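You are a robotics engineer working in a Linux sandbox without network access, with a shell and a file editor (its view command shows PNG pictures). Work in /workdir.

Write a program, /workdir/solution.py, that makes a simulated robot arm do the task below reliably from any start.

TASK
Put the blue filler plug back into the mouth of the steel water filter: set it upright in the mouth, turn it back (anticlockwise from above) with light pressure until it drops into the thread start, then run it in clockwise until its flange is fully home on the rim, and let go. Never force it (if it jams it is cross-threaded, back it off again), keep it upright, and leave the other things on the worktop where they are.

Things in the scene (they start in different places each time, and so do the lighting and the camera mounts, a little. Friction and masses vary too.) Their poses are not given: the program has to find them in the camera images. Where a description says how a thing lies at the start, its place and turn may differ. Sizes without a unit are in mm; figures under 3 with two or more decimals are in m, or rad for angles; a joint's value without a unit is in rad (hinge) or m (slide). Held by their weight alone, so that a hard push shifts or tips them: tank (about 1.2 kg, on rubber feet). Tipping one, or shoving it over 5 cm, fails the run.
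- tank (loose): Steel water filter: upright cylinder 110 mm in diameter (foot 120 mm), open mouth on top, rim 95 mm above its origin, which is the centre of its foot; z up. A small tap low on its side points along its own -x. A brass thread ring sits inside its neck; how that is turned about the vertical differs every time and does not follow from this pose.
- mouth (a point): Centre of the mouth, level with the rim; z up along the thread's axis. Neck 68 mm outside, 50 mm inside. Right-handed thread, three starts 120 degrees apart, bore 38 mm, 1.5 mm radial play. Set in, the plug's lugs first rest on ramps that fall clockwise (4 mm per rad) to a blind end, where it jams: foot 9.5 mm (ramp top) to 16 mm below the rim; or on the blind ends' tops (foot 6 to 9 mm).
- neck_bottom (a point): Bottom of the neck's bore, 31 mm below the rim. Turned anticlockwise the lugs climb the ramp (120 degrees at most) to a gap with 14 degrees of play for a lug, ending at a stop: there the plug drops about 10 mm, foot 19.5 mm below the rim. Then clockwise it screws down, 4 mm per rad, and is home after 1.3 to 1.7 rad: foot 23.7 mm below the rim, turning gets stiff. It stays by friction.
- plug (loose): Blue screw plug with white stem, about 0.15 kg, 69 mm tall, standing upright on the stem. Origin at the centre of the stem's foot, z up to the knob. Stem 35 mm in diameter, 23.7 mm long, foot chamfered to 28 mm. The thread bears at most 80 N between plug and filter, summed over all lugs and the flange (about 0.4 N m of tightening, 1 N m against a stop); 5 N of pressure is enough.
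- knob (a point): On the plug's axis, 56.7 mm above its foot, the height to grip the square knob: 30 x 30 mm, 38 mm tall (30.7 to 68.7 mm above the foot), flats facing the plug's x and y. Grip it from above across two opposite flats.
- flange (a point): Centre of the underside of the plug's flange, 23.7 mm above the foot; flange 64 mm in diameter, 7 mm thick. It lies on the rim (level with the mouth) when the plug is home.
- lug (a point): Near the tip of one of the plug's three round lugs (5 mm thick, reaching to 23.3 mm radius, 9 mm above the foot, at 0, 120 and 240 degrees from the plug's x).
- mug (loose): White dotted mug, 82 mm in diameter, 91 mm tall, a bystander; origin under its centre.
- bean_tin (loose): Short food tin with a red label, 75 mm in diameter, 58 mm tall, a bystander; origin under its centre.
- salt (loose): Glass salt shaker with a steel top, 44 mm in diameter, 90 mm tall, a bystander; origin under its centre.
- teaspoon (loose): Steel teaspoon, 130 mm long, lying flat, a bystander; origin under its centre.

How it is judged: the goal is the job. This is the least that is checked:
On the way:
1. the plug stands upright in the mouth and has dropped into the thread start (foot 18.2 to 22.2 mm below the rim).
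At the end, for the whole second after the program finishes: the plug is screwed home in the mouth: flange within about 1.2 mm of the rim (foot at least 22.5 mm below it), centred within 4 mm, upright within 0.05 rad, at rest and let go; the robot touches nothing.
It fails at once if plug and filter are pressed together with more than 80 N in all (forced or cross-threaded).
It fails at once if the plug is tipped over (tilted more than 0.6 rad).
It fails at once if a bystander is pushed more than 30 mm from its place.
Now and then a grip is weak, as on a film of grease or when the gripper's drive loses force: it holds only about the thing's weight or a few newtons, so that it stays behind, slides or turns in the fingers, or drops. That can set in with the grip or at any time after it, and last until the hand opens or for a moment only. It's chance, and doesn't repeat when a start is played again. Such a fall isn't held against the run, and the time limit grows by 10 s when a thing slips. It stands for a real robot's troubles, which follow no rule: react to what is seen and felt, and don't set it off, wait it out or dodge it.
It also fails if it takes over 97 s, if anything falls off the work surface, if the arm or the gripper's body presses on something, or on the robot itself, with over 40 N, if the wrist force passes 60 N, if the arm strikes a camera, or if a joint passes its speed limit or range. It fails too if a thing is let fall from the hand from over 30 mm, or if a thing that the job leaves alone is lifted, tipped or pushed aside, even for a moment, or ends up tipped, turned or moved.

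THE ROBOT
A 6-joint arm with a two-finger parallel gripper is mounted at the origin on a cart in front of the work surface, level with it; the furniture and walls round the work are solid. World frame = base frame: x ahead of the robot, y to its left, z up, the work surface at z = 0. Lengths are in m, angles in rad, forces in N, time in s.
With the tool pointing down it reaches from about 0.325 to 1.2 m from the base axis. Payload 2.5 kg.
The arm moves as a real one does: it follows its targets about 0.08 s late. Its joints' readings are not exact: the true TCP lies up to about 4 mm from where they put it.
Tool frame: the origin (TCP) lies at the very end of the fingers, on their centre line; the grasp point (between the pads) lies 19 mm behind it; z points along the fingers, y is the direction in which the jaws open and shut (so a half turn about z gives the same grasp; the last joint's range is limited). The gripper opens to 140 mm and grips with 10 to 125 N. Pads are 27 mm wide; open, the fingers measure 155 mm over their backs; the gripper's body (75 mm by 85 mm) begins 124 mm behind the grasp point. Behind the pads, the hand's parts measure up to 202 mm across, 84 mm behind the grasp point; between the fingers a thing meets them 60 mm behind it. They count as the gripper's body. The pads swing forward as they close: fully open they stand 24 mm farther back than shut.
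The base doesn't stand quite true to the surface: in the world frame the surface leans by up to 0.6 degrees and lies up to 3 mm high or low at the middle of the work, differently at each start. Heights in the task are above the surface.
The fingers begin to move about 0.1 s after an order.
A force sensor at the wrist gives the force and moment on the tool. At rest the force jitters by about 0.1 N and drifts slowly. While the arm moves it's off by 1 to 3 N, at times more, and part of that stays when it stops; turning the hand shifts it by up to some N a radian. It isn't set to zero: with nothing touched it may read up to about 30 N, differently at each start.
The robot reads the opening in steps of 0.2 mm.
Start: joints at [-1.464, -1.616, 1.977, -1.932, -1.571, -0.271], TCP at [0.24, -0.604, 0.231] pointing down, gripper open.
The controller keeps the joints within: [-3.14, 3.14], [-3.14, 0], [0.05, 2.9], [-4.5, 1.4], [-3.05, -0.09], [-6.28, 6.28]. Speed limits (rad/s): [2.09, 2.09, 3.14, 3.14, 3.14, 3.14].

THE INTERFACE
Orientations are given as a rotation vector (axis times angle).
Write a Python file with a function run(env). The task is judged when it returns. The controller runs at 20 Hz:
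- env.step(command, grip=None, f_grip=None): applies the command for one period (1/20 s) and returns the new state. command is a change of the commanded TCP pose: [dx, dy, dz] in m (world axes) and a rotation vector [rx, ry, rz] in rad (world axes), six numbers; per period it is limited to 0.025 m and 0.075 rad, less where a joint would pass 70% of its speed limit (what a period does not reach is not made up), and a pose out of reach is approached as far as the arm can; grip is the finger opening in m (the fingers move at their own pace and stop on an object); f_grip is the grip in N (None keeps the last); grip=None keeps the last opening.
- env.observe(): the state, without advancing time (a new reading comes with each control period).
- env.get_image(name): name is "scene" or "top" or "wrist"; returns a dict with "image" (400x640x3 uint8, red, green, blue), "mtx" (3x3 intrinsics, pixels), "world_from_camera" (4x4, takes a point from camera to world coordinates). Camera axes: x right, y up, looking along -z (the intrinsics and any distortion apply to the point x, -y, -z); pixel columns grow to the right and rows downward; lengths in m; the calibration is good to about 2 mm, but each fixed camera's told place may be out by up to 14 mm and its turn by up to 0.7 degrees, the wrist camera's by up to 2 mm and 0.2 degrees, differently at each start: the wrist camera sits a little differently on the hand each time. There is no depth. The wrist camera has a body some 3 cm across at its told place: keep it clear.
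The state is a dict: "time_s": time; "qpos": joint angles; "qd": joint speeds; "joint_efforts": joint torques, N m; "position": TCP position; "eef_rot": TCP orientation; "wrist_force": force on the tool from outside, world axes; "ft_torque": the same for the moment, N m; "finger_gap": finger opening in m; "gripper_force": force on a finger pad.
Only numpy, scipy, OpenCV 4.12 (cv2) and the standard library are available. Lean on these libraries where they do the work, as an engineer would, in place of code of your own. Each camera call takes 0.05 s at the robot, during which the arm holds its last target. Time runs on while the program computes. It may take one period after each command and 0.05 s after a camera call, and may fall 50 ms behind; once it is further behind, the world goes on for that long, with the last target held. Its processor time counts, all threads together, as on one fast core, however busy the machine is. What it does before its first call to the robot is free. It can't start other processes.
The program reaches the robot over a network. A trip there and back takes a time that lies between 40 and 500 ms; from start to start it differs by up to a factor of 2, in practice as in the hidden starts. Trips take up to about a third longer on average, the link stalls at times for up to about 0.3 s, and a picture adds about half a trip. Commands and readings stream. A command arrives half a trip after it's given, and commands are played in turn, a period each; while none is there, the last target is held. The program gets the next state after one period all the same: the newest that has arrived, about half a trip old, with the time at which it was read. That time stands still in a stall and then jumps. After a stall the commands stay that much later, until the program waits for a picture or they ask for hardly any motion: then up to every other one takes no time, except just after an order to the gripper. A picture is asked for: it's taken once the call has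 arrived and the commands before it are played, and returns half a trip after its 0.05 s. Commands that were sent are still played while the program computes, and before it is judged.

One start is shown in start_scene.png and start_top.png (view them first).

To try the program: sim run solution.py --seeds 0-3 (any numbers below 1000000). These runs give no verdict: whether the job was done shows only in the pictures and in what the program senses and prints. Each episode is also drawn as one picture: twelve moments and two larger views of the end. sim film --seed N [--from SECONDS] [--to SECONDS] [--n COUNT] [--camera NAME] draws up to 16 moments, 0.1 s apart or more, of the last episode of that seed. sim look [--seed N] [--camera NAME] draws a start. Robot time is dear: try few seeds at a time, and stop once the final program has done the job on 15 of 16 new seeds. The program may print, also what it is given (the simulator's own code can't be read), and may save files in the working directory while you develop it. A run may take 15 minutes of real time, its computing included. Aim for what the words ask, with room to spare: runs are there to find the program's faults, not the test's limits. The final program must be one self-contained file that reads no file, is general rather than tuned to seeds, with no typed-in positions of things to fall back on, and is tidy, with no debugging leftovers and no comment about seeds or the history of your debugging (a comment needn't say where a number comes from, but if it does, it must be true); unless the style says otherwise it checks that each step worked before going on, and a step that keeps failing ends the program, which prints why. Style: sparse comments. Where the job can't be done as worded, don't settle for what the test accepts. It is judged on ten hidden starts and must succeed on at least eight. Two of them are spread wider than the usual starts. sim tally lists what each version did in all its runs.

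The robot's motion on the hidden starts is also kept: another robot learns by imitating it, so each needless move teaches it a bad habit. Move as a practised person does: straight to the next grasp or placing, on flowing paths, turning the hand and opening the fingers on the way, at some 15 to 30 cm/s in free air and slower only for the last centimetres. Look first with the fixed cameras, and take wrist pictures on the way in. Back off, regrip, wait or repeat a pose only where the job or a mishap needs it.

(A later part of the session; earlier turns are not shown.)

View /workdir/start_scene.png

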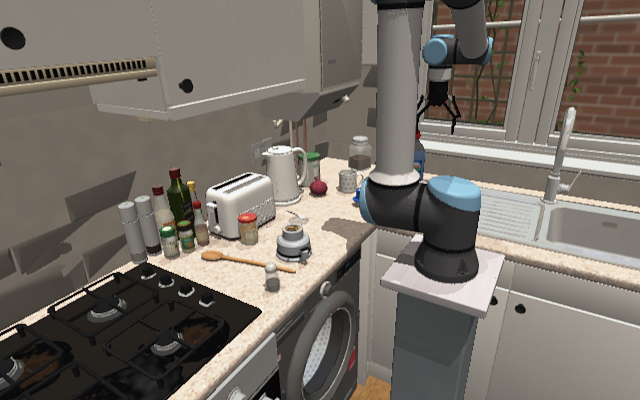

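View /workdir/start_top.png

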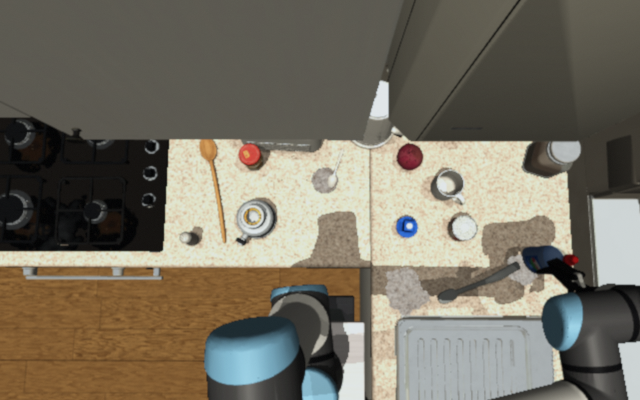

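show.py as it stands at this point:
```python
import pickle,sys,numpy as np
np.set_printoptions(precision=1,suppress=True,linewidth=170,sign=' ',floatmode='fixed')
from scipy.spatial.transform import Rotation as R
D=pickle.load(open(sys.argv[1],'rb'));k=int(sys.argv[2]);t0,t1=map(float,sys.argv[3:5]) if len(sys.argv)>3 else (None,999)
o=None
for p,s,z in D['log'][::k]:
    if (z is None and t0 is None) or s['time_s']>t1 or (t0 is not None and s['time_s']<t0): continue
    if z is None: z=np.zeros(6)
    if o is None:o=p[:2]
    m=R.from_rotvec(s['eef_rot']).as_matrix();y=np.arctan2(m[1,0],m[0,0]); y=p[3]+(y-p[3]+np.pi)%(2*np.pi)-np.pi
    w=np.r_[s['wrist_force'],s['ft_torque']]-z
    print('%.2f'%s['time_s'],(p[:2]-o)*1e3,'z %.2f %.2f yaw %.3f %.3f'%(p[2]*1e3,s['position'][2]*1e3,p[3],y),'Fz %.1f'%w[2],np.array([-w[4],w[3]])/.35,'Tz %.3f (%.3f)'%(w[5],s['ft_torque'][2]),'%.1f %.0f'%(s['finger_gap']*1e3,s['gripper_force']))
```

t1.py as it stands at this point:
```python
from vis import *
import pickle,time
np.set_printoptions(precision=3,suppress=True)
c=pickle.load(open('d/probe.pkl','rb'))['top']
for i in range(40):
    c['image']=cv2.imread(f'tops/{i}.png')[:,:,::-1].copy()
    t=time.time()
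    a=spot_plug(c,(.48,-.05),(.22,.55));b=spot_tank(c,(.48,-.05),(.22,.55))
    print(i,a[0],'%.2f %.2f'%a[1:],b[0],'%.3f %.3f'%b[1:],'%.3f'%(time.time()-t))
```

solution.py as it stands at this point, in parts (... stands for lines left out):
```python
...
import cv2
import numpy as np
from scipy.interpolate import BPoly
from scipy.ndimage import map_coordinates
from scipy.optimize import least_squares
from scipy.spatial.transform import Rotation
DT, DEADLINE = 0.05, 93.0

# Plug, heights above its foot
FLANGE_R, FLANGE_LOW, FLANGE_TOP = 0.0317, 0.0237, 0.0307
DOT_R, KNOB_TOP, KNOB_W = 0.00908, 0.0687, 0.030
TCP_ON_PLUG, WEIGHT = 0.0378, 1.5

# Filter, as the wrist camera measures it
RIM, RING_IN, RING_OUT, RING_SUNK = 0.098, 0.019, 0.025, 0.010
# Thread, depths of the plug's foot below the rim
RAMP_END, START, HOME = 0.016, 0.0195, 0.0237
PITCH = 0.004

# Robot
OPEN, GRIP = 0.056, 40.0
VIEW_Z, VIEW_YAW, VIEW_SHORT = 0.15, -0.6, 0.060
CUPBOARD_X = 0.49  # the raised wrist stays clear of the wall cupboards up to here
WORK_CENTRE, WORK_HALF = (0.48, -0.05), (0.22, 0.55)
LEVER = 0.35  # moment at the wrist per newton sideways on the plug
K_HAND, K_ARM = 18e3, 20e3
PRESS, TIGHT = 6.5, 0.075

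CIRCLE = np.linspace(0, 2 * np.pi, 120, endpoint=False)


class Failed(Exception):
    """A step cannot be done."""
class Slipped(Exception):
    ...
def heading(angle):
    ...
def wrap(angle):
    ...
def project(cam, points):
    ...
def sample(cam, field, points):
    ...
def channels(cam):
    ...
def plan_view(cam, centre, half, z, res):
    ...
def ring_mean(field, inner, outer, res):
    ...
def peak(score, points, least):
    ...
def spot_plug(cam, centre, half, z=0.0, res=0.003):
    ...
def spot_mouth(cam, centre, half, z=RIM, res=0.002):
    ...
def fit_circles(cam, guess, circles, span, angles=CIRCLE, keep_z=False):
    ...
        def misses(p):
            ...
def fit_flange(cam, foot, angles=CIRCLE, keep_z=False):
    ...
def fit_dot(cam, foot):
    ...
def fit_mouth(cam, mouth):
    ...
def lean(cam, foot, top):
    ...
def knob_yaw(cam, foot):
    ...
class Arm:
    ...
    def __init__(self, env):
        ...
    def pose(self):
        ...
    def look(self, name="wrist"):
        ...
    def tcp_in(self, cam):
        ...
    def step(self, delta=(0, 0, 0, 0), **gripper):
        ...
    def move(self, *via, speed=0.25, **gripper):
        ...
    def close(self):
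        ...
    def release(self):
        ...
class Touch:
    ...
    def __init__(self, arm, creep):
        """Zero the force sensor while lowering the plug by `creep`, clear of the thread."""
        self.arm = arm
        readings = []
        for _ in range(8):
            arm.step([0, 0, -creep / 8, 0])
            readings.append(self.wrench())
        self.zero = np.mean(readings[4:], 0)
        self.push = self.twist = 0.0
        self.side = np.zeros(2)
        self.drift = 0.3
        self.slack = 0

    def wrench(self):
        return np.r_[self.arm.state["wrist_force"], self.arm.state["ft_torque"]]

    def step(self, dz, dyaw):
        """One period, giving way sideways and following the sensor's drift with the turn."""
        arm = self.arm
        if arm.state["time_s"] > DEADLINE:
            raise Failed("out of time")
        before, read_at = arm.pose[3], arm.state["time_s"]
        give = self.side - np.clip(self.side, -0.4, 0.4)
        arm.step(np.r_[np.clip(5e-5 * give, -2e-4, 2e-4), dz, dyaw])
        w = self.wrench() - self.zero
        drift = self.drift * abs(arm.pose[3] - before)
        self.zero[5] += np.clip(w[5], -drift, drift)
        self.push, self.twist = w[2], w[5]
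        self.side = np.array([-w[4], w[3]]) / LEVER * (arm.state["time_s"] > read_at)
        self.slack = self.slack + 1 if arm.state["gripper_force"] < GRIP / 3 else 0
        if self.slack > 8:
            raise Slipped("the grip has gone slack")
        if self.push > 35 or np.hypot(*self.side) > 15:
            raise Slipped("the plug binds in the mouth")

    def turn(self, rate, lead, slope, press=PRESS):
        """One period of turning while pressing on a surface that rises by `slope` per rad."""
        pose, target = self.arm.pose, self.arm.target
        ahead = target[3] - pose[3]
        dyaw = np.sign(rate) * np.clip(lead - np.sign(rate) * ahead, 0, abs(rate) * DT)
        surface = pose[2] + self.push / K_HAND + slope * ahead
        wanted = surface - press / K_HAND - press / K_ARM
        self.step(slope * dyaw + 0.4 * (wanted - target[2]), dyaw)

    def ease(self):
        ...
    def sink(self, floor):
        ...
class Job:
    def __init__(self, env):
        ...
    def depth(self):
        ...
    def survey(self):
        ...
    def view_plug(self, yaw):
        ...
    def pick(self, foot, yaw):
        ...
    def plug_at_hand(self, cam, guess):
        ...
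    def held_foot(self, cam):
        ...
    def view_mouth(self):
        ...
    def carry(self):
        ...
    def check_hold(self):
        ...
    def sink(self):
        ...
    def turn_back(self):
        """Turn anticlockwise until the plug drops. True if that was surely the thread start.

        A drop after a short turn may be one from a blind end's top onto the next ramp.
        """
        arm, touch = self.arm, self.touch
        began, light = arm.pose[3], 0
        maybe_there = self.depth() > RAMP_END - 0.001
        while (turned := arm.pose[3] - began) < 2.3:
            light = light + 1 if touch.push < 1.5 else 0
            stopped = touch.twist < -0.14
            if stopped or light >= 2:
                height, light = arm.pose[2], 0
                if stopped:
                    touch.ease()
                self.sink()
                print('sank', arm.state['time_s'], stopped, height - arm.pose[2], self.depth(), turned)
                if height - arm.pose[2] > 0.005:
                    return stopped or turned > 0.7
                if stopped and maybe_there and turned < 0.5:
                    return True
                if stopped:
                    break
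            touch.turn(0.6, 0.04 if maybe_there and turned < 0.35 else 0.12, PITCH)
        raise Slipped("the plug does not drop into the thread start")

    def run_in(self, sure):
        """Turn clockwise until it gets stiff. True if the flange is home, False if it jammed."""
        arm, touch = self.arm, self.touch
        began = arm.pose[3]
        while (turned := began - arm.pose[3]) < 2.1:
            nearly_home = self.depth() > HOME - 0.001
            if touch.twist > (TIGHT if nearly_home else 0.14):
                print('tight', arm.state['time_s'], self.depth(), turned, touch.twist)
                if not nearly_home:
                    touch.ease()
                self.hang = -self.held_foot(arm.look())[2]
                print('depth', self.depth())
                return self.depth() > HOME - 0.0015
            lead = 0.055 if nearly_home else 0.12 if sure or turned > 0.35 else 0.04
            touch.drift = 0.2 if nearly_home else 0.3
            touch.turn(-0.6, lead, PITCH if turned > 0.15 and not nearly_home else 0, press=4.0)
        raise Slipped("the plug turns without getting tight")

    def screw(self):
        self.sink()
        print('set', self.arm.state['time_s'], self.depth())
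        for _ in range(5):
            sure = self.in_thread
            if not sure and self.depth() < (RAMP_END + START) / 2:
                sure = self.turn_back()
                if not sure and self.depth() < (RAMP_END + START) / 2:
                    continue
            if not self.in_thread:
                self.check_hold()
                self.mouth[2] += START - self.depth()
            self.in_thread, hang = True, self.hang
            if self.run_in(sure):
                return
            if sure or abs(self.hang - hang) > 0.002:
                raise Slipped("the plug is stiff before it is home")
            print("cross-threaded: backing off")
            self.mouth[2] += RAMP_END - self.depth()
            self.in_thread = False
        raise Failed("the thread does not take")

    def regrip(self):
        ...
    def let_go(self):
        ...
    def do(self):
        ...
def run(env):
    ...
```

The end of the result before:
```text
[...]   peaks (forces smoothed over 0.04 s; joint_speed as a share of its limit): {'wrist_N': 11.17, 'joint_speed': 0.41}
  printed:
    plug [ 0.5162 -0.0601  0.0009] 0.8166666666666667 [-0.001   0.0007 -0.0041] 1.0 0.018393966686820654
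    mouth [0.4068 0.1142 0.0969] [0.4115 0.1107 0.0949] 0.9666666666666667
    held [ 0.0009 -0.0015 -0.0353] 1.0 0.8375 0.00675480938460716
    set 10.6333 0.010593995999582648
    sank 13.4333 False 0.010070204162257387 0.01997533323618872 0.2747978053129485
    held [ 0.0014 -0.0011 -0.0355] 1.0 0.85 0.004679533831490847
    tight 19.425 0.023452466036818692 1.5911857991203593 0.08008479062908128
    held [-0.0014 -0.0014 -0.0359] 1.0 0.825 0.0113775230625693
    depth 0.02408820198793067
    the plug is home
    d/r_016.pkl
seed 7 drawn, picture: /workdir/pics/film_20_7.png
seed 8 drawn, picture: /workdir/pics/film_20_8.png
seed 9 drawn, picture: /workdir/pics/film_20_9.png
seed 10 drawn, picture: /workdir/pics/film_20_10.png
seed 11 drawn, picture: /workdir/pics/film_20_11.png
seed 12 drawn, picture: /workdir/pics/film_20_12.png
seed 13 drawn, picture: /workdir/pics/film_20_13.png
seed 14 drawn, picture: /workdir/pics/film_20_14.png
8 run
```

```bash
cd /workdir; cat > t6.py <<'E'
import pickle,glob,numpy as np,sys
for f in sorted(glob.glob('d/r_*'))[int(sys.argv[1]):]:
    L=pickle.load(open(f,'rb'))['log']
    w=[(round(s['time_s'],2),round(s['gripper_force'],1)) for p,s,z in L if .025<s['finger_gap']<.033 and s['gripper_force']<25]
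    T=[(s['ft_torque']-z[3:],s['wrist_force'][2]-z[2],s['ft_torque'][2]) for p,s,z in L if z is not None]
    if not T: print(f,w);continue
    end=T[-1][2]
    print(f,'side %.1f push %.1f minTz %.2f peak-tight %.2f Fz_end %.1f'%(max(np.hypot(*t[0][:2]) for t in T[:-20])/.35,max(t[1] for t in T),min(t[0][2] for t in T[:-30]),max(t[2] for t in T[-40:])-end,np.mean([t[1] for t in T[-12:]])),w[:3],len(w))
E
python3 t6.py 0; python3 show.py d/r_019.pkl 2 4.3 8; sim film --seed 11 --from 4.2 --to 11 --n 16 --camera wrist
```

```text
d/r_005.pkl side 5.4 push 14.7 minTz -0.40 peak-tight 0.32 Fz_end 1.2 [] 0
d/r_006.pkl side 4.8 push 11.7 minTz -0.31 peak-tight 0.19 Fz_end 1.7 [(20.38, 14.9)] 1
d/r_007.pkl side 3.3 push 12.0 minTz -0.07 peak-tight 0.19 Fz_end 1.0 [(20.59, 15.4)] 1
d/r_008.pkl side 5.0 push 12.3 minTz -0.29 peak-tight 0.24 Fz_end 1.6 [(4.31, 0.2), (20.93, 0.0)] 2
d/r_009.pkl side 3.1 push 10.9 minTz -0.08 peak-tight 0.18 Fz_end 1.3 [(5.6, 11.4), (5.65, 10.0), (5.7, 9.7)] 4
d/r_010.pkl side 2.5 push 11.5 minTz -0.04 peak-tight 0.28 Fz_end 2.2 [(20.68, 0.0)] 1
d/r_011.pkl side 2.6 push 12.2 minTz -0.05 peak-tight 0.25 Fz_end 1.1 [] 0
d/r_012.pkl side 2.6 push 11.7 minTz -0.06 peak-tight 0.21 Fz_end 1.7 [] 0
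d/r_013.pkl side 3.3 push 12.2 minTz -0.01 peak-tight 0.18 Fz_end 2.0 [] 0
d/r_014.pkl side 3.3 push 12.2 minTz -0.03 peak-tight 0.28 Fz_end 1.5 [] 0
d/r_015.pkl side 3.6 push 12.8 minTz -0.05 peak-tight 0.24 Fz_end 1.3 [(3.92, 0.0)] 1
d/r_016.pkl side 2.9 push 12.4 minTz -0.05 peak-tight 0.16 Fz_end -0.1 [] 0
d/r_017.pkl side 4.1 push 12.8 minTz -0.14 peak-tight 0.18 Fz_end 2.4 [(5.35, 0.2), (23.85, 0.0)] 2
d/r_018.pkl side 4.0 push 11.7 minTz -0.13 peak-tight 0.32 Fz_end 1.1 [(21.13, 0.0)] 1
d/r_019.pkl side 3.7 push 13.3 minTz -0.05 peak-tight 0.11 Fz_end 1.4 [(4.62, 22.7), (4.67, 22.5), (4.71, 22.3)] 11
4.38 [ 0.0  0.0] z 36.78 36.92 yaw 0.105 0.105 Fz -1.6 [ 0.2 -0.2] Tz 0.057 (0.057) 28.6 40
4.47 [-0.0  0.0] z 39.90 36.96 yaw 0.105 0.105 Fz -1.8 [ 0.2 -0.5] Tz 0.055 (0.055) 28.6 40
4.57 [-0.0  0.0] z 49.25 36.89 yaw 0.105 0.105 Fz -3.1 [ 0.2 -0.6] Tz 0.053 (0.053) 29.1 26
4.67 [-0.0  0.1] z 64.84 36.87 yaw 0.105 0.105 Fz -3.3 [ 0.3 -0.7] Tz 0.060 (0.060) 29.3 22
4.78 [-0.1  1.0] z 86.65 38.55 yaw 0.108 0.105 Fz -6.5 [-0.0 -0.1] Tz 0.054 (0.054) 29.3 22
4.87 [-0.4  4.7] z 111.28 45.10 yaw 0.121 0.105 Fz -6.0 [ 0.0 -0.1] Tz 0.057 (0.057) 29.3 19
4.97 [-1.3 15.7] z 133.42 58.27 yaw 0.160 0.105 Fz -5.7 [-0.1 -0.3] Tz 0.053 (0.053) 29.1 14
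5.12 [-3.3 41.4] z 150.44 91.63 yaw 0.252 0.111 Fz -2.5 [-0.0 -0.4] Tz 0.052 (0.052) 0.2 0
5.22 [-3.7 45.5] z 152.63 116.02 yaw 0.266 0.129 Fz -4.2 [-0.0 -0.8] Tz 0.049 (0.049) 0.0 0
5.28 [-3.7 45.5] z 152.63 127.25 yaw 0.266 0.148 Fz -2.9 [-0.0 -0.9] Tz 0.055 (0.055) 0.0 0
5.38 [-3.7 45.5] z 152.63 144.07 yaw 0.266 0.210 Fz -1.4 [-0.1  0.7] Tz 0.068 (0.068) 0.0 0
5.47 [-3.7 45.5] z 152.63 150.88 yaw 0.266 0.251 Fz -3.7 [-0.1  0.6] Tz 0.058 (0.058) 0.0 0
5.57 [-3.7 45.5] z 152.63 152.74 yaw 0.266 0.265 Fz -3.6 [-0.1  0.2] Tz 0.062 (0.062) 0.0 0
5.67 [-3.7 45.5] z 152.63 152.72 yaw 0.266 0.266 Fz -4.2 [-0.0 -0.1] Tz 0.059 (0.059) 20.2 0
5.78 [-3.7 45.5] z 152.63 152.64 yaw 0.266 0.266 Fz -3.5 [-0.0 -0.1] Tz 0.053 (0.053) 45.3 0
5.88 [-3.3 41.7] z 152.38 152.62 yaw 0.266 0.266 Fz -3.7 [-0.1 -0.1] Tz 0.056 (0.056) 56.1 0
5.97 [-2.4 30.4] z 151.61 152.61 yaw 0.266 0.266 Fz -3.8 [-0.1 -0.1] Tz 0.062 (0.062) 56.1 0
6.07 [-1.2 15.2] z 150.58 152.63 yaw 0.266 0.266 Fz -3.5 [-0.1  0.0] Tz 0.050 (0.050) 56.1 0
6.17 [-0.5  7.6] z 150.06 152.45 yaw 0.266 0.266 Fz -3.6 [-0.1  0.4] Tz 0.061 (0.061) 56.1 0
6.62 [-0.5  6.6] z 149.54 149.92 yaw 0.264 0.266 Fz -3.7 [-0.0 -0.1] Tz 0.062 (0.062) 56.1 0
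6.72 [-0.7  5.6] z 145.86 149.94 yaw 0.247 0.266 Fz -3.6 [-0.0 -0.1] Tz 0.059 (0.059) 56.1 0
6.83 [-1.2  3.9] z 138.46 148.41 yaw 0.215 0.258 Fz -3.1 [-0.0 -0.0] Tz 0.056 (0.056) 56.1 0
6.93 [-1.7  1.7] z 127.27 143.41 yaw 0.175 0.235 Fz -2.4 [-0.0 -0.1] Tz 0.060 (0.060) 56.1 0
7.03 [-2.2 -0.2] z 112.66 135.31 yaw 0.139 0.202 Fz -2.6 [-0.0 -0.1] Tz 0.063 (0.063) 56.1 0
7.13 [-2.5 -1.3] z 97.48 123.12 yaw 0.119 0.164 Fz -3.4 [-0.0 -0.1] Tz 0.059 (0.059) 56.1 0
7.23 [-2.6 -1.8] z 82.27 108.31 yaw 0.109 0.133 Fz -3.9 [-0.1 -0.1] Tz 0.048 (0.048) 56.1 0
7.33 [-2.7 -2.0] z 67.05 95.18 yaw 0.106 0.118 Fz -4.8 [-0.1 -0.1] Tz 0.049 (0.049) 56.1 0
7.43 [-2.7 -2.1] z 53.73 79.08 yaw 0.105 0.109 Fz -4.1 [-0.1 -0.1] Tz 0.051 (0.051) 56.1 0
7.53 [-2.7 -2.1] z 44.22 64.11 yaw 0.105 0.106 Fz -5.1 [-0.1 -0.1] Tz 0.049 (0.049) 56.1 0
7.63 [-2.7 -2.1] z 38.51 51.63 yaw 0.105 0.105 Fz -3.9 [-0.0 -0.1] Tz 0.050 (0.050) 56.1 0
7.73 [-2.7 -2.1] z 36.61 42.78 yaw 0.105 0.105 Fz -4.7 [-0.1 -0.1] Tz 0.057 (0.057) 56.1 0
7.83 [-2.7 -2.1] z 36.61 37.92 yaw 0.105 0.105 Fz -4.0 [-0.1 -0.1] Tz 0.054 (0.054) 56.1 0
7.93 [-2.7 -2.1] z 36.61 36.51 yaw 0.105 0.105 Fz -4.0 [-0.1 -0.1] Tz 0.056 (0.056) 56.1 0
picture: /workdir/pics/part_0_11.png
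```

View /workdir/pics/part_0_11.png

```bash
cd /workdir; python3 show.py d/r_018.pkl 1 19 21.6; python3 show.py d/r_019.pkl 1 25 27;  python3 show.py d/r_019.pkl 4 15 23
```

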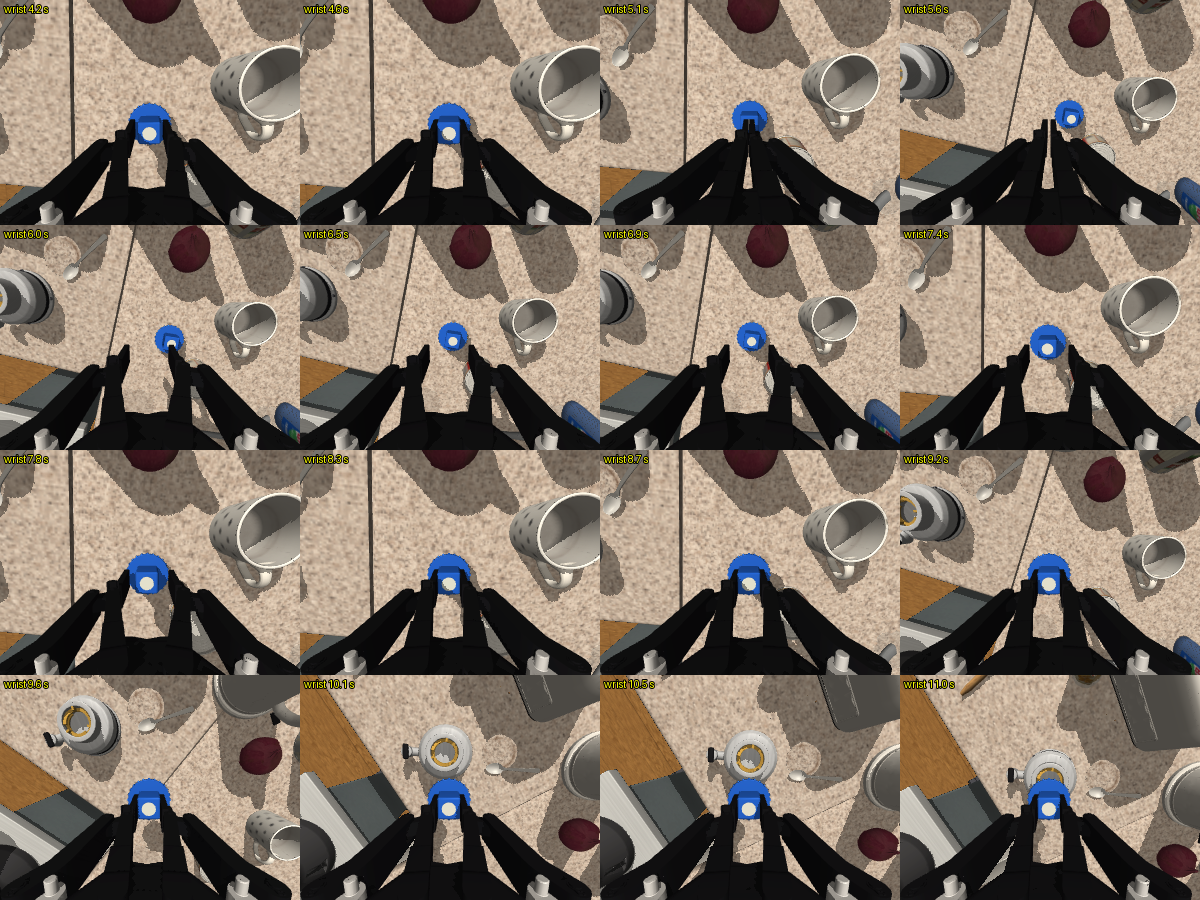

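```text
19.01 [ 0.0  0.0] z 110.23 110.45 yaw 0.416 0.463 Fz 2.0 [-0.2  0.2] Tz -0.104 (-0.324) 28.8 40
19.06 [ 0.0  0.0] z 110.19 110.44 yaw 0.408 0.453 Fz 2.0 [-0.2  0.2] Tz -0.100 (-0.322) 28.8 40
19.12 [ 0.0  0.0] z 110.17 110.38 yaw 0.398 0.439 Fz 2.0 [-0.2  0.1] Tz -0.102 (-0.326) 28.8 40
19.17 [ 0.0  0.0] z 110.13 110.30 yaw 0.384 0.426 Fz 2.3 [-0.2  0.2] Tz -0.105 (-0.331) 28.8 40
19.23 [ 0.0  0.0] z 110.08 110.25 yaw 0.371 0.414 Fz 3.5 [-0.4  0.3] Tz -0.099 (-0.328) 28.8 40
19.27 [-0.0  0.0] z 110.06 110.24 yaw 0.359 0.405 Fz 3.7 [-0.4  0.4] Tz -0.090 (-0.321) 28.8 40
19.31 [-0.0  0.0] z 110.04 110.25 yaw 0.350 0.398 Fz 4.2 [-0.4  0.4] Tz -0.090 (-0.323) 28.8 40
19.38 [-0.0  0.0] z 110.05 110.21 yaw 0.343 0.381 Fz 4.6 [-0.4  0.5] Tz -0.089 (-0.324) 28.8 40
19.42 [-0.0  0.0] z 110.05 110.23 yaw 0.326 0.370 Fz 3.9 [-0.3  0.4] Tz -0.077 (-0.315) 28.8 40
19.47 [-0.0  0.0] z 110.04 110.22 yaw 0.315 0.359 Fz 4.1 [-0.3  0.4] Tz -0.084 (-0.325) 28.8 40
19.52 [-0.0  0.0] z 110.03 110.20 yaw 0.304 0.348 Fz 4.0 [-0.2  0.4] Tz -0.078 (-0.320) 28.8 40
19.57 [-0.0  0.0] z 110.02 110.23 yaw 0.293 0.337 Fz 4.0 [-0.2  0.4] Tz -0.083 (-0.328) 28.8 40
19.62 [-0.0  0.0] z 110.03 110.24 yaw 0.282 0.324 Fz 4.2 [-0.2  0.4] Tz -0.084 (-0.331) 28.8 40
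19.68 [-0.0  0.0] z 110.04 110.22 yaw 0.269 0.313 Fz 4.3 [-0.2  0.4] Tz -0.082 (-0.331) 28.8 40
19.73 [-0.0  0.0] z 110.04 110.21 yaw 0.258 0.302 Fz 4.2 [-0.2  0.4] Tz -0.077 (-0.329) 28.8 40
19.76 [-0.0  0.0] z 110.03 110.22 yaw 0.247 0.294 Fz 4.3 [-0.2  0.4] Tz -0.080 (-0.334) 28.8 40
19.81 [-0.0  0.0] z 110.04 110.24 yaw 0.239 0.282 Fz 4.0 [-0.2  0.4] Tz -0.081 (-0.337) 28.8 40
19.87 [-0.0  0.0] z 110.04 110.24 yaw 0.227 0.268 Fz 3.8 [-0.2  0.4] Tz -0.087 (-0.345) 28.8 40
19.93 [-0.0  0.0] z 110.04 110.19 yaw 0.213 0.255 Fz 4.1 [-0.2  0.4] Tz -0.076 (-0.337) 28.8 40
19.98 [-0.0  0.0] z 110.02 110.23 yaw 0.200 0.245 Fz 4.3 [-0.2  0.4] Tz -0.071 (-0.334) 28.8 40
20.02 [-0.0  0.0] z 110.03 110.24 yaw 0.190 0.235 Fz 3.8 [-0.2  0.4] Tz -0.069 (-0.335) 28.8 40
20.07 [-0.0  0.0] z 110.03 110.23 yaw 0.180 0.223 Fz 4.2 [-0.4  0.4] Tz -0.070 (-0.338) 28.8 40
20.11 [-0.0  0.0] z 110.04 110.24 yaw 0.168 0.214 Fz 4.2 [-0.4  0.5] Tz -0.060 (-0.330) 28.8 40
20.18 [-0.0  0.0] z 110.04 110.24 yaw 0.159 0.198 Fz 4.8 [-0.5  0.5] Tz -0.052 (-0.323) 28.8 40
20.23 [-0.0  0.0] z 110.06 110.22 yaw 0.143 0.188 Fz 4.8 [-0.5  0.6] Tz -0.050 (-0.325) 28.8 40
20.27 [-0.0  0.0] z 110.06 110.21 yaw 0.133 0.177 Fz 4.4 [-0.6  0.7] Tz -0.040 (-0.317) 28.8 40
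20.32 [-0.0  0.1] z 110.05 110.19 yaw 0.122 0.166 Fz 4.3 [-0.6  0.8] Tz -0.030 (-0.309) 28.8 40
20.37 [-0.0  0.1] z 110.03 110.21 yaw 0.111 0.156 Fz 4.3 [-0.6  0.9] Tz -0.017 (-0.299) 28.8 40
20.42 [-0.0  0.1] z 110.03 110.21 yaw 0.101 0.144 Fz 4.0 [-0.6  1.0] Tz -0.003 (-0.286) 28.8 40
20.47 [-0.1  0.1] z 110.02 110.19 yaw 0.089 0.132 Fz 4.6 [-0.6  1.2] Tz 0.011 (-0.275) 28.8 40
20.52 [-0.1  0.2] z 110.02 110.22 yaw 0.077 0.119 Fz 4.6 [-0.7  1.2] Tz 0.036 (-0.248) 28.8 40
20.57 [-0.1  0.2] z 110.03 110.22 yaw 0.064 0.111 Fz 4.1 [-0.5  1.2] Tz 0.038 (-0.242) 28.8 40
20.62 [-0.1  0.3] z 110.03 110.22 yaw 0.056 0.100 Fz 4.5 [-0.4  1.2] Tz 0.045 (-0.234) 28.8 40
20.67 [-0.1  0.3] z 110.04 110.19 yaw 0.045 0.088 Fz 4.0 [-0.3  1.2] Tz 0.063 (-0.214) 28.8 40
20.72 [-0.1  0.3] z 110.02 110.19 yaw 0.033 0.076 Fz 4.5 [-0.5  1.3] Tz 0.093 (-0.182) 28.8 40
20.98 [-0.1  0.3] z 110.02 110.21 yaw 0.033 0.034 Fz 7.6 [-3.3  2.2] Tz 0.211 (-0.061) 28.8 40
21.02 [-0.1  0.3] z 110.02 110.20 yaw 0.033 0.033 Fz 7.5 [-3.3  2.2] Tz 0.213 (-0.059) 28.8 40
21.07 [-0.1  0.3] z 110.02 110.16 yaw 0.033 0.033 Fz 7.6 [-3.3  2.2] Tz 0.214 (-0.058) 28.8 40
21.13 [-0.1  0.3] z 110.02 110.07 yaw 0.033 0.033 Fz 0.9 [-0.4  0.3] Tz -0.104 (-0.376) 32.8 0
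21.18 [-0.1  0.3] z 110.02 110.05 yaw 0.033 0.033 Fz 1.8 [-0.2  0.3] Tz -0.109 (-0.381) 42.8 0
21.23 [-0.1  0.3] z 110.02 110.01 yaw 0.033 0.033 Fz 1.9 [-0.2  0.3] Tz -0.098 (-0.371) 54.4 0
21.27 [-0.1  0.3] z 110.44 110.07 yaw 0.033 0.033 Fz 1.8 [-0.2  0.3] Tz -0.097 (-0.369) 55.9 0
21.32 [-0.1  0.3] z 111.69 110.03 yaw 0.033 0.033 Fz 1.9 [-0.2  0.3] Tz -0.105 (-0.377) 56.1 0
21.38 [-0.1  0.3] z 113.77 110.06 yaw 0.033 0.033 Fz 1.9 [-0.2  0.3] Tz -0.106 (-0.378) 56.1 0
21.43 [-0.1  0.3] z 116.69 110.34 yaw 0.033 0.033 Fz 1.4 [-0.2  0.3] Tz -0.105 (-0.377) 56.1 0
21.48 [-0.1  0.3] z 120.44 111.22 yaw 0.033 0.033 Fz 1.3 [-0.2  0.3] Tz -0.104 (-0.377) 56.1 0
21.51 [-0.1  0.3] z 125.02 112.29 yaw 0.033 0.033 Fz 0.7 [-0.2  0.3] Tz -0.104 (-0.376) 56.1 0
21.51 [-0.1  0.3] z 130.44 112.29 yaw 0.033 0.033 Fz 0.7 [-0.2  0.3] Tz -0.104 (-0.376) 56.1 0
21.51 [-0.1  0.3] z 136.69 112.29 yaw 0.033 0.033 Fz 0.7 [-0.2  0.3] Tz -0.104 (-0.376) 56.1 0
21.51 [-0.1  0.3] z 143.35 112.29 yaw 0.033 0.033 Fz 0.7 [-0.2  0.3] Tz -0.104 (-0.376) 56.1 0
21.51 [-0.1  0.3] z 149.60 112.29 yaw 0.033 0.033 Fz 0.7 [-0.2  0.3] Tz -0.104 (-0.376) 56.1 0
25.02 [ 0.0  0.0] z 107.84 108.39 yaw 1.477 1.568 Fz 5.6 [ 0.3  0.5] Tz 0.004 (0.036) 28.8 40
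25.07 [ 0.0  0.0] z 107.75 108.33 yaw 1.448 1.539 Fz 4.8 [ 0.2  0.2] Tz -0.007 (0.029) 28.8 40
25.12 [ 0.0  0.0] z 107.66 108.22 yaw 1.419 1.512 Fz 4.9 [ 0.1 -0.1] Tz 0.000 (0.029) 28.8 40
25.18 [ 0.0  0.0] z 107.56 108.10 yaw 1.392 1.487 Fz 4.5 [ 0.1 -0.2] Tz 0.003 (0.032) 28.8 40
25.23 [ 0.0  0.0] z 107.46 108.03 yaw 1.367 1.459 Fz 4.9 [ 0.1 -0.1] Tz -0.001 (0.031) 28.8 40
25.27 [ 0.0  0.0] z 107.63 107.93 yaw 1.367 1.436 Fz 4.5 [ 0.0 -0.1] Tz 0.004 (0.035) 28.8 40
25.32 [ 0.0  0.0] z 107.68 107.78 yaw 1.367 1.403 Fz 4.2 [-0.2 -0.0] Tz 0.009 (0.044) 28.8 40
25.37 [ 0.0  0.0] z 107.65 107.69 yaw 1.348 1.383 Fz 3.6 [-0.3 -0.0] Tz -0.003 (0.039) 28.8 40
25.43 [ 0.0  0.0] z 107.58 107.73 yaw 1.328 1.370 Fz 3.1 [-0.1 -0.2] Tz -0.005 (0.033) 28.8 40
25.48 [ 0.0  0.0] z 107.54 107.75 yaw 1.315 1.366 Fz 2.6 [-0.0 -0.2] Tz 0.013 (0.049) 28.8 40
25.52 [ 0.0  0.0] z 107.51 107.73 yaw 1.311 1.354 Fz 3.3 [-0.1 -0.0] Tz 0.006 (0.043) 28.8 40
25.57 [ 0.0  0.0] z 107.50 107.67 yaw 1.299 1.336 Fz 3.6 [-0.2  0.1] Tz 0.007 (0.047) 28.8 40
25.62 [ 0.0  0.0] z 107.48 107.64 yaw 1.281 1.322 Fz 3.7 [-0.5  0.0] Tz 0.007 (0.050) 28.8 40
25.68 [-0.0  0.0] z 107.46 107.61 yaw 1.267 1.313 Fz 4.2 [-0.8  0.1] Tz 0.013 (0.059) 28.8 40
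25.73 [-0.0  0.0] z 107.44 107.63 yaw 1.258 1.303 Fz 4.7 [-0.9  0.0] Tz 0.020 (0.068) 28.8 40
25.76 [-0.1  0.0] z 107.45 107.62 yaw 1.248 1.293 Fz 4.7 [-1.1  0.0] Tz 0.020 (0.069) 28.8 40
25.82 [-0.1  0.0] z 107.46 107.60 yaw 1.238 1.274 Fz 5.4 [-1.4  0.1] Tz 0.035 (0.086) 28.8 40
25.88 [-0.1  0.0] z 107.46 107.57 yaw 1.219 1.263 Fz 5.4 [-1.4  0.2] Tz 0.045 (0.101) 28.8 40
25.93 [-0.2  0.0] z 107.46 107.54 yaw 1.208 1.253 Fz 4.8 [-1.3  0.2] Tz 0.036 (0.093) 28.8 40
25.98 [-0.2  0.0] z 107.43 107.57 yaw 1.198 1.243 Fz 4.8 [-1.1  0.2] Tz 0.052 (0.111) 28.8 40
26.02 [-0.3  0.0] z 107.42 107.57 yaw 1.188 1.229 Fz 3.5 [-1.0  0.4] Tz 0.055 (0.117) 28.8 40
26.07 [-0.3  0.0] z 107.39 107.54 yaw 1.174 1.215 Fz 4.1 [-0.7  0.3] Tz 0.056 (0.120) 28.8 40
26.11 [-0.3  0.0] z 107.37 107.54 yaw 1.160 1.208 Fz 4.2 [-0.6  0.4] Tz 0.059 (0.126) 28.8 40
26.17 [-0.3  0.0] z 107.36 107.52 yaw 1.153 1.196 Fz 4.7 [-0.5  0.4] Tz 0.076 (0.144) 28.8 40
26.43 [-0.3  0.0] z 107.36 107.50 yaw 1.153 1.153 Fz 5.1 [-0.9  0.6] Tz 0.085 (0.156) 28.8 40
26.48 [-0.3  0.0] z 107.36 107.52 yaw 1.153 1.153 Fz 5.0 [-0.8  0.6] Tz 0.088 (0.159) 28.8 40
26.52 [-0.3  0.0] z 107.36 107.50 yaw 1.153 1.153 Fz 4.9 [-0.8  0.6] Tz 0.089 (0.160) 28.8 40
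26.57 [-0.3  0.0] z 107.36 107.44 yaw 1.153 1.153 Fz 0.6 [-0.2  0.2] Tz -0.026 (0.045) 30.9 0
26.62 [-0.3  0.0] z 107.36 107.38 yaw 1.153 1.153 Fz 1.8 [-0.0  0.0] Tz -0.024 (0.047) 42.8 0
26.68 [-0.3  0.0] z 107.36 107.36 yaw 1.153 1.153 Fz 1.8 [-0.0  0.0] Tz -0.022 (0.049) 54.4 0
26.73 [-0.3  0.0] z 107.78 107.35 yaw 1.153 1.153 Fz 1.7 [-0.0  0.0] Tz -0.024 (0.047) 55.9 0
26.77 [-0.3  0.0] z 109.03 107.34 yaw 1.153 1.153 Fz 1.7 [-0.0  0.0] Tz -0.022 (0.049) 56.1 0
26.82 [-0.3  0.0] z 111.11 107.35 yaw 1.153 1.153 Fz 1.4 [-0.0 -0.0] Tz -0.023 (0.048) 56.1 0
26.88 [-0.3  0.0] z 114.03 107.65 yaw 1.153 1.153 Fz 1.2 [-0.0  0.0] Tz -0.020 (0.051) 56.1 0
26.92 [-0.3  0.0] z 117.78 108.37 yaw 1.153 1.153 Fz 1.1 [ 0.0  0.0] Tz -0.024 (0.047) 56.1 0
26.98 [-0.3  0.0] z 122.36 110.23 yaw 1.153 1.153 Fz 0.7 [-0.0  0.0] Tz -0.025 (0.046) 56.1 0
15.11 [ 0.0  0.0] z 115.86 115.81 yaw 1.131 1.101 Fz 13.3 [-3.6  0.5] Tz -0.054 (-0.005) 28.8 40
15.33 [-0.2 -0.0] z 115.94 116.03 yaw 1.141 1.101 Fz 6.4 [ 0.1 -0.6] Tz -0.025 (0.025) 28.8 40
15.53 [-0.2 -0.1] z 115.98 116.20 yaw 1.174 1.139 Fz 4.6 [ 0.1 -1.2] Tz -0.023 (0.017) 28.8 40
15.72 [-0.2 -0.3] z 116.01 116.24 yaw 1.193 1.165 Fz 6.4 [-0.5 -0.8] Tz -0.025 (0.009) 28.8 40
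15.93 [-0.2 -0.3] z 116.12 116.28 yaw 1.223 1.189 Fz 6.0 [-0.4 -0.5] Tz -0.037 (-0.012) 28.8 40
16.12 [-0.2 -0.3] z 116.23 116.42 yaw 1.257 1.220 Fz 5.4 [-0.0 -0.7] Tz -0.025 (-0.010) 28.8 40
16.33 [-0.2 -0.4] z 116.34 116.59 yaw 1.286 1.253 Fz 6.1 [ 0.2 -0.5] Tz -0.016 (-0.009) 28.8 40
16.53 [-0.2 -0.4] z 116.47 116.66 yaw 1.313 1.282 Fz 6.4 [-0.0 -0.4] Tz -0.011 (-0.013) 28.8 40
16.73 [-0.2 -0.4] z 116.58 116.78 yaw 1.341 1.308 Fz 6.5 [-0.3 -0.5] Tz -0.010 (-0.021) 28.8 40
16.93 [-0.2 -0.4] z 116.72 116.91 yaw 1.372 1.339 Fz 6.4 [-0.4 -0.7] Tz -0.008 (-0.022) 28.8 40
17.12 [-0.2 -0.5] z 116.80 117.01 yaw 1.401 1.368 Fz 5.7 [-0.1 -0.8] Tz 0.000 (-0.013) 28.8 40
17.33 [-0.2 -0.5] z 116.92 117.13 yaw 1.431 1.398 Fz 6.1 [ 0.2 -0.5] Tz 0.002 (-0.008) 28.8 40
17.53 [-0.2 -0.6] z 117.02 117.25 yaw 1.459 1.427 Fz 5.6 [ 0.7 -0.4] Tz -0.010 (-0.024) 28.8 40
17.73 [-0.1 -0.6] z 117.14 117.40 yaw 1.489 1.455 Fz 5.6 [ 0.8 -0.3] Tz -0.001 (-0.019) 28.8 40
17.93 [-0.1 -0.6] z 117.60 117.48 yaw 1.599 1.488 Fz 6.4 [ 0.4 -0.2] Tz -0.014 (-0.033) 28.8 40
18.13 [-0.1 -0.6] z 117.96 117.94 yaw 1.686 1.588 Fz 5.2 [ 0.9 -0.3] Tz 0.003 (-0.025) 28.8 40
18.33 [ 0.1 -0.6] z 118.22 118.24 yaw 1.767 1.674 Fz 4.8 [ 1.8  0.2] Tz 0.000 (-0.028) 28.8 40
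18.53 [ 0.5 -0.6] z 118.51 118.58 yaw 1.848 1.758 Fz 5.3 [ 1.8  0.0] Tz -0.013 (-0.051) 28.8 40
18.73 [ 0.6 -0.6] z 118.71 118.86 yaw 1.882 1.838 Fz 5.9 [ 1.3  0.2] Tz 0.006 (-0.041) 28.8 40
18.93 [ 0.7 -0.6] z 119.17 119.06 yaw 1.996 1.882 Fz 5.8 [ 1.1  0.1] Tz -0.011 (-0.055) 28.8 40
19.13 [ 0.9 -0.6] z 119.43 119.50 yaw 2.069 1.980 Fz 6.2 [ 0.9  0.1] Tz 0.008 (-0.050) 28.8 40
19.33 [ 1.0 -0.5] z 119.79 119.80 yaw 2.151 2.056 Fz 5.5 [ 1.6  0.6] Tz -0.003 (-0.069) 28.8 40
19.53 [ 1.2 -0.5] z 120.11 120.13 yaw 2.241 2.140 Fz 4.9 [ 1.8  0.6] Tz -0.010 (-0.072) 28.8 40
19.73 [ 1.4 -0.5] z 120.47 120.45 yaw 2.329 2.230 Fz 5.3 [ 1.0  0.7] Tz 0.003 (-0.075) 28.8 40
19.93 [ 1.5 -0.4] z 120.77 120.75 yaw 2.412 2.315 Fz 5.3 [ 0.5  0.7] Tz 0.001 (-0.074) 28.8 40
20.13 [ 1.5 -0.3] z 120.91 120.92 yaw 2.477 2.398 Fz 4.1 [-0.2  1.6] Tz -0.006 (-0.076) 28.8 40
20.33 [ 1.6 -0.1] z 121.15 121.09 yaw 2.586 2.492 Fz 1.7 [ 2.5  1.5] Tz 0.008 (-0.062) 28.8 39
20.53 [ 2.1  0.1] z 120.75 121.19 yaw 2.646 2.596 Fz 0.1 [ 2.8  1.4] Tz 0.014 (-0.054) 28.8 39
20.73 [ 2.5  0.3] z 119.76 120.55 yaw 2.646 2.645 Fz -0.1 [ 1.0  0.7] Tz -0.003 (-0.057) 28.8 39
20.93 [ 2.5  0.3] z 118.67 119.54 yaw 2.646 2.646 Fz 0.4 [ 0.7  0.5] Tz 0.002 (-0.052) 28.8 39
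21.13 [ 2.6  0.3] z 117.59 118.46 yaw 2.646 2.646 Fz 0.4 [ 0.7  0.4] Tz 0.004 (-0.050) 28.8 39
21.33 [ 2.7  0.3] z 116.53 117.39 yaw 2.646 2.646 Fz 0.1 [ 0.5  0.3] Tz 0.002 (-0.053) 28.8 39
21.52 [ 2.7  0.3] z 115.48 116.40 yaw 2.646 2.646 Fz 0.1 [ 0.5  0.2] Tz 0.008 (-0.047) 28.8 39
21.73 [ 2.7  0.3] z 114.41 115.28 yaw 2.646 2.646 Fz 0.2 [ 0.4  0.1] Tz 0.008 (-0.047) 28.8 39
21.93 [ 2.7  0.3] z 113.31 114.16 yaw 2.646 2.646 Fz 0.1 [ 0.3  0.2] Tz 0.006 (-0.049) 28.8 39
22.12 [ 2.7  0.3] z 112.37 113.12 yaw 2.646 2.646 Fz 0.2 [ 0.3  0.1] Tz 0.007 (-0.047) 28.8 39
22.29 [ 2.7  0.3] z 111.22 112.25 yaw 2.646 2.646 Fz -0.3 [ 0.2  0.1] Tz -0.003 (-0.057) 28.8 39
22.53 [ 2.7  0.3] z 110.66 111.28 yaw 2.646 2.646 Fz 6.4 [-1.2  0.5] Tz 0.003 (-0.052) 28.8 40
22.93 [ 2.5  0.4] z 111.18 111.25 yaw 2.586 2.646 Fz 6.7 [ 0.3  0.2] Tz 0.006 (-0.048) 28.8 40
```

```bash
cd /workdir; python3 - <<'E'
s=open('solution.py').read()
def rep(a,b):
    global s
    assert s.count(a)==1,a
    s=s.replace(a,b)
rep("0.098, 0.019, 0.025, 0.010","0.0975, 0.019, 0.025, 0.0095")
rep("PRESS, TIGHT = 6.5, 0.075","PRESS, TIGHT, JAMMED = 6.5, 0.10, 0.14\nDRIFT = 0.5  # of the moment about the tool, N m per rad of turn, at most")
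rep("        self.drift = 0.3\n","")
rep('''    def step(self, dz, dyaw):
        """One period, giving way sideways and following the sensor's drift with the turn."""''','''    def step(self, dz, dyaw, rise=DRIFT):
        """One period, giving way sideways. A slow change of the twist is taken for drift."""''')
rep('''        drift = self.drift * abs(arm.pose[3] - before)
        self.zero[5] += np.clip(w[5], -drift, drift)
''','''        turned = abs(arm.pose[3] - before)
        self.zero[5] += np.clip(w[5], -DRIFT * turned, rise * turned)
''')
rep("def turn(self, rate, lead, slope, press=PRESS):","def turn(self, rate, lead, slope, press=PRESS, rise=DRIFT):")
rep("(wanted - target[2]), dyaw)","(wanted - target[2]), dyaw, rise)")
rep("maybe_there = self.depth() > RAMP_END - 0.001","maybe_there = self.depth() > RAMP_END")
rep("touch.twist < -0.14","touch.twist < -JAMMED")
rep('''                if height - arm.pose[2] > 0.005:
                    return stopped or turned > 0.7
                if stopped and maybe_there and turned < 0.5:
''','''                fall = height - arm.pose[2]
                if fall > 0.005:
                    return stopped or turned > 0.7 or (fall > 0.0093 and self.depth() > DROPPED)
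                if stopped and turned < 0.5 and self.depth() > RAMP_END - 0.002:
''')
rep("0.04 if maybe_there and turned < 0.35","0.05 if maybe_there and turned < 0.3")
rep("PITCH = 0.004","DROPPED = (RAMP_END + START) / 2\nPITCH = 0.004")
s=s.replace("self.depth() < (RAMP_END + START) / 2","self.depth() < DROPPED")
rep("(TIGHT if nearly_home else 0.14)","(TIGHT if nearly_home else JAMMED)")
rep('''            lead = 0.055 if nearly_home else 0.12 if sure or turned > 0.35 else 0.04
            touch.drift = 0.2 if nearly_home else 0.3
            touch.turn(-0.6, lead, PITCH if turned > 0.15 and not nearly_home else 0, press=4.0)
''','''            if nearly_home:
                lead = np.interp(touch.twist, [0.01, TIGHT], [0.06, 0.015])
                touch.turn(-0.4, lead, 0, press=4.0, rise=DRIFT / 2)
            else:
                lead = 0.12 if sure or turned > 0.3 else 0.05
                touch.turn(-0.6, lead, PITCH if turned > 0.15 else 0, press=4.0)
''')
rep("if sure or abs(self.hang - hang) > 0.002:","if abs(self.hang - hang) > 0.002 or self.depth() > START + 0.002:")
open('solution.py','w').write(s)
E
cat > inj.py <<'E'

_run2=run
def run(env):
    st={'weak':False,'done':False,'t':None}
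    class E:
        def __getattr__(s,n): return getattr(env,n)
        def step(s,c,grip=None,f_grip=None):
            if grip is not None and grip>.04: st['weak']=False
            if st['t'] is not None and not st['done']:
                st['t']-=1
                if st['t']<0: st['weak']=st['done']=True; print('INJECT',env.observe()['time_s'])
            if st['weak']: grip=GAP
            o=env.step(c,grip=grip,f_grip=f_grip)
            if st['weak'] and HIDE: o=dict(o,gripper_force=40.)
            return o
    f=getattr(Job,WHERE)
    def g(self,*a):
        if st['t'] is None:
            st['t']=DELAY
            if BIAS: st['done']=True; self.mouth[2]+=BIAS
        return f(self,*a)
    setattr(Job,WHERE,g)
    try:_run2(E())
    finally:setattr(Job,WHERE,f)
E
t(){ (cat solution.py hook.py inj.py; echo "WHERE,DELAY,GAP,HIDE,BIAS=$2") > dbg$1.py; sim run dbg$1.py --seeds $1 | grep -v -e '^    plug' -e '^    mouth'; }
t 13 "'turn_back',5,.02995,True,0"; t 7 "'run_in',25,.02995,False,0"; t 12 "'screw',0,0,False,.0035"; python3 t6.py 15
```

```bash
cd /workdir; for s in $(seq 40 199); do p=$(sim look --seed $s --camera top | sed 's/picture: //'); mv $p tops/$s.png; done; cat > t1.py <<'E'
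import pickle,cv2,numpy as np,solution as S
np.set_printoptions(precision=3,suppress=True)
c=pickle.load(open('d/probe.pkl','rb'))['top']
sc=[]
pk=S.peak
def peak(score,pts,least):
    i=np.unravel_index(np.argmax(score),score.shape);s=score.copy();s[np.linalg.norm(pts-pts[i],axis=-1)<.05]=-9
    sc.extend([score[i],s.max()]);return pk(score,pts,-9)
S.peak=peak;R=[]
for i in range(200):
    c['image']=cv2.imread(f'tops/{i}.png')[:,:,::-1].copy();sc.clear()
    a=S.spot_plug(c,S.WORK_CENTRE,S.WORK_HALF);b=S.spot_mouth(c,S.WORK_CENTRE,S.WORK_HALF)
    R.append([i,*a[:2],*b[:2],np.linalg.norm((a-b)[:2]),*sc])
R=np.array(R)
for k,n in enumerate('px py tx ty dist ps ps2 ts ts2'.split(),1):
    o=np.argsort(R[:,k]);print(n,[(int(R[i,0]),round(float(R[i,k]),3)) for i in [*o[:4],*o[-4:]]])
print([(int(r[0]),r[6:8]) for r in R[np.argsort(R[:,6]-R[:,7])[:6]]])
E
python3 t1.py
```

```text
seed 13: ran (25.34 s)
  peaks (forces smoothed over 0.04 s; joint_speed as a share of its limit): {'wrist_N': 10.68, 'joint_speed': 0.41}
  printed:
    held [ 0.0015 -0.0002 -0.0364] 1.0 0.8125 0.002545348394586654
    set 10.4 0.010258593552876824
    INJECT 10.65
    sank 12.65 False 0.004633013878005021 0.014010395844675644 0.40431002041471675
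    sank 14.05 True 0.0011208831340207143 0.01498881847153484 0.6831852090005106
    trying again: the plug does not drop into the thread start 14.05
    held [ 0.0013  0.0008 -0.0396] 1.0 0.7125 0.003130962577303254
    held [ 0.0013  0.0008 -0.0381] 1.0 0.825 0.0014147339164188818
    set 16.0333 0.01887635296473672
    held [ 0.0013  0.0008 -0.0381] 1.0 0.8375 0.00331179311543704
    tight 22.3833 0.023587629360015475 1.7071601241934884 0.10346982837462174
    held [ 0.0007 -0.0015 -0.0378] 1.0 0.8375 0.0009362846113310495
    depth 0.023254399186732805
    the plug is home
    d/r_020.pkl
seed 13 drawn, picture: /workdir/pics/film_21_13.png
1 run
seed 7: ran (23.52 s)
  peaks (forces smoothed over 0.04 s; joint_speed as a share of its limit): {'wrist_N': 9.94, 'joint_speed': 0.4}
  printed:
    held [-0.0003 -0.0005 -0.037 ] 1.0 0.8 0.0062691584093814276
    set 10.0833 0.01320179928631686
    sank 14.8667 False 0.009955587340937114 0.018380125261648436 1.2821714240718103
    held [ 0.0004 -0.0004 -0.0371] 1.0 0.8625 0.006294166471387742
    INJECT 16.2833
    trying again: the grip has gone slack 16.925
    held [-0.0002 -0.0005 -0.0362] 1.0 0.7125 0.008540112682836522
    held [-0.0001 -0.0006 -0.0383] 1.0 0.8 0.009633206409332675
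    set 18.7 0.022788214542458177
    tight 20.9 0.023573351943827703 0.5990161878164908 0.10523730555911208
    held [-0.0005 -0.0005 -0.0385] 1.0 0.775 0.008884269545339801
    depth 0.023770605991796964
    the plug is home
    d/r_021.pkl
seed 7 drawn, picture: /workdir/pics/film_22_7.png
1 run
seed 12: ran (25.82 s)
  peaks (forces smoothed over 0.04 s; joint_speed as a share of its limit): {'wrist_N': 11.42, 'joint_speed': 0.4}
  printed:
    held [-0.0001 -0.001  -0.036 ] 1.0 0.7875 0.008170901941419922
    set 10.4 0.012335466824902844
    sank 12.7417 False 0.007814642815640038 0.019253513484206744 0.3018407839035171
    held [ 0.0003 -0.0009 -0.036 ] 1.0 0.7875 0.011167282175471074
    tight 13.3917 0.01946625547458382 0.07108411670168513 0.1753322499289391
    held [ 0.0002 -0.001  -0.036 ] 1.0 0.7875 0.010394971434679039
    depth 0.019485026941848782
    cross-threaded: backing off
    sank 18.75 False 0.010110904192779283 0.02106467493669026 1.4319886532061659
    held [ 0.0011  0.0002 -0.0364] 1.0 0.8125 0.012610587993222438
    tight 23.1 0.023433080500672665 1.629829614203789 0.10399408722001077
    held [ 0.0001 -0.001  -0.0361] 1.0 0.775 0.011762472571612106
    depth 0.023535283016603667
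    the plug is home
    d/r_022.pkl
seed 12 drawn, picture: /workdir/pics/film_23_12.png
1 run
d/r_020.pkl side 2.8 push 12.8 minTz -0.14 peak-tight 0.23 Fz_end 0.8 [(14.1, 0.9), (14.15, 0.9), (14.2, 1.0)] 6
d/r_021.pkl side 2.7 push 12.2 minTz -0.06 peak-tight 0.21 Fz_end 1.7 [(16.48, 24.1), (16.53, 2.4), (16.57, 2.0)] 14
d/r_022.pkl side 4.4 push 13.7 minTz -0.12 peak-tight 0.19 Fz_end 2.0 [(5.35, 0.2), (23.48, 0.0)] 2
```

```text
px [(196, 0.314), (149, 0.332), (146, 0.344), (109, 0.347), (198, 0.563), (151, 0.572), (176, 0.578), (137, 0.593)]
py [(196, -0.378), (92, -0.375), (151, -0.354), (189, -0.348), (60, -0.015), (86, -0.012), (126, -0.006), (144, -0.006)]
tx [(147, 0.392), (175, 0.396), (14, 0.408), (174, 0.408), (87, 0.524), (81, 0.53), (104, 0.534), (83, 0.55)]
ty [(114, -0.062), (137, -0.038), (168, -0.024), (164, -0.016), (73, 0.192), (87, 0.198), (32, 0.204), (132, 0.212)]
dist [(4, 0.118), (137, 0.118), (37, 0.12), (127, 0.12), (50, 0.494), (199, 0.497), (17, 0.505), (92, 0.529)]
ps [(20, 0.158), (71, 0.181), (58, 0.224), (173, 0.227), (139, 0.25), (148, 0.25), (154, 0.25), (152, 0.25)]
ps2 [(184, 0.0), (79, 0.001), (134, 0.001), (41, 0.001), (3, 0.121), (70, 0.136), (23, 0.145), (190, 0.16)]
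ts [(177, 0.132), (197, 0.158), (184, 0.166), (71, 0.168), (161, 0.297), (180, 0.297), (4, 0.306), (157, 0.325)]
ts2 [(135, -0.038), (141, -0.027), (23, -0.019), (1, -0.019), (185, 0.067), (114, 0.067), (155, 0.068), (4, 0.078)]
[(190, array([0.244, 0.16 ])), (20, array([0.158, 0.062])), (23, array([0.25 , 0.145])), (70, array([0.248, 0.136])), (3, array([0.249, 0.121])), (136, array([0.25 , 0.121]))]
```

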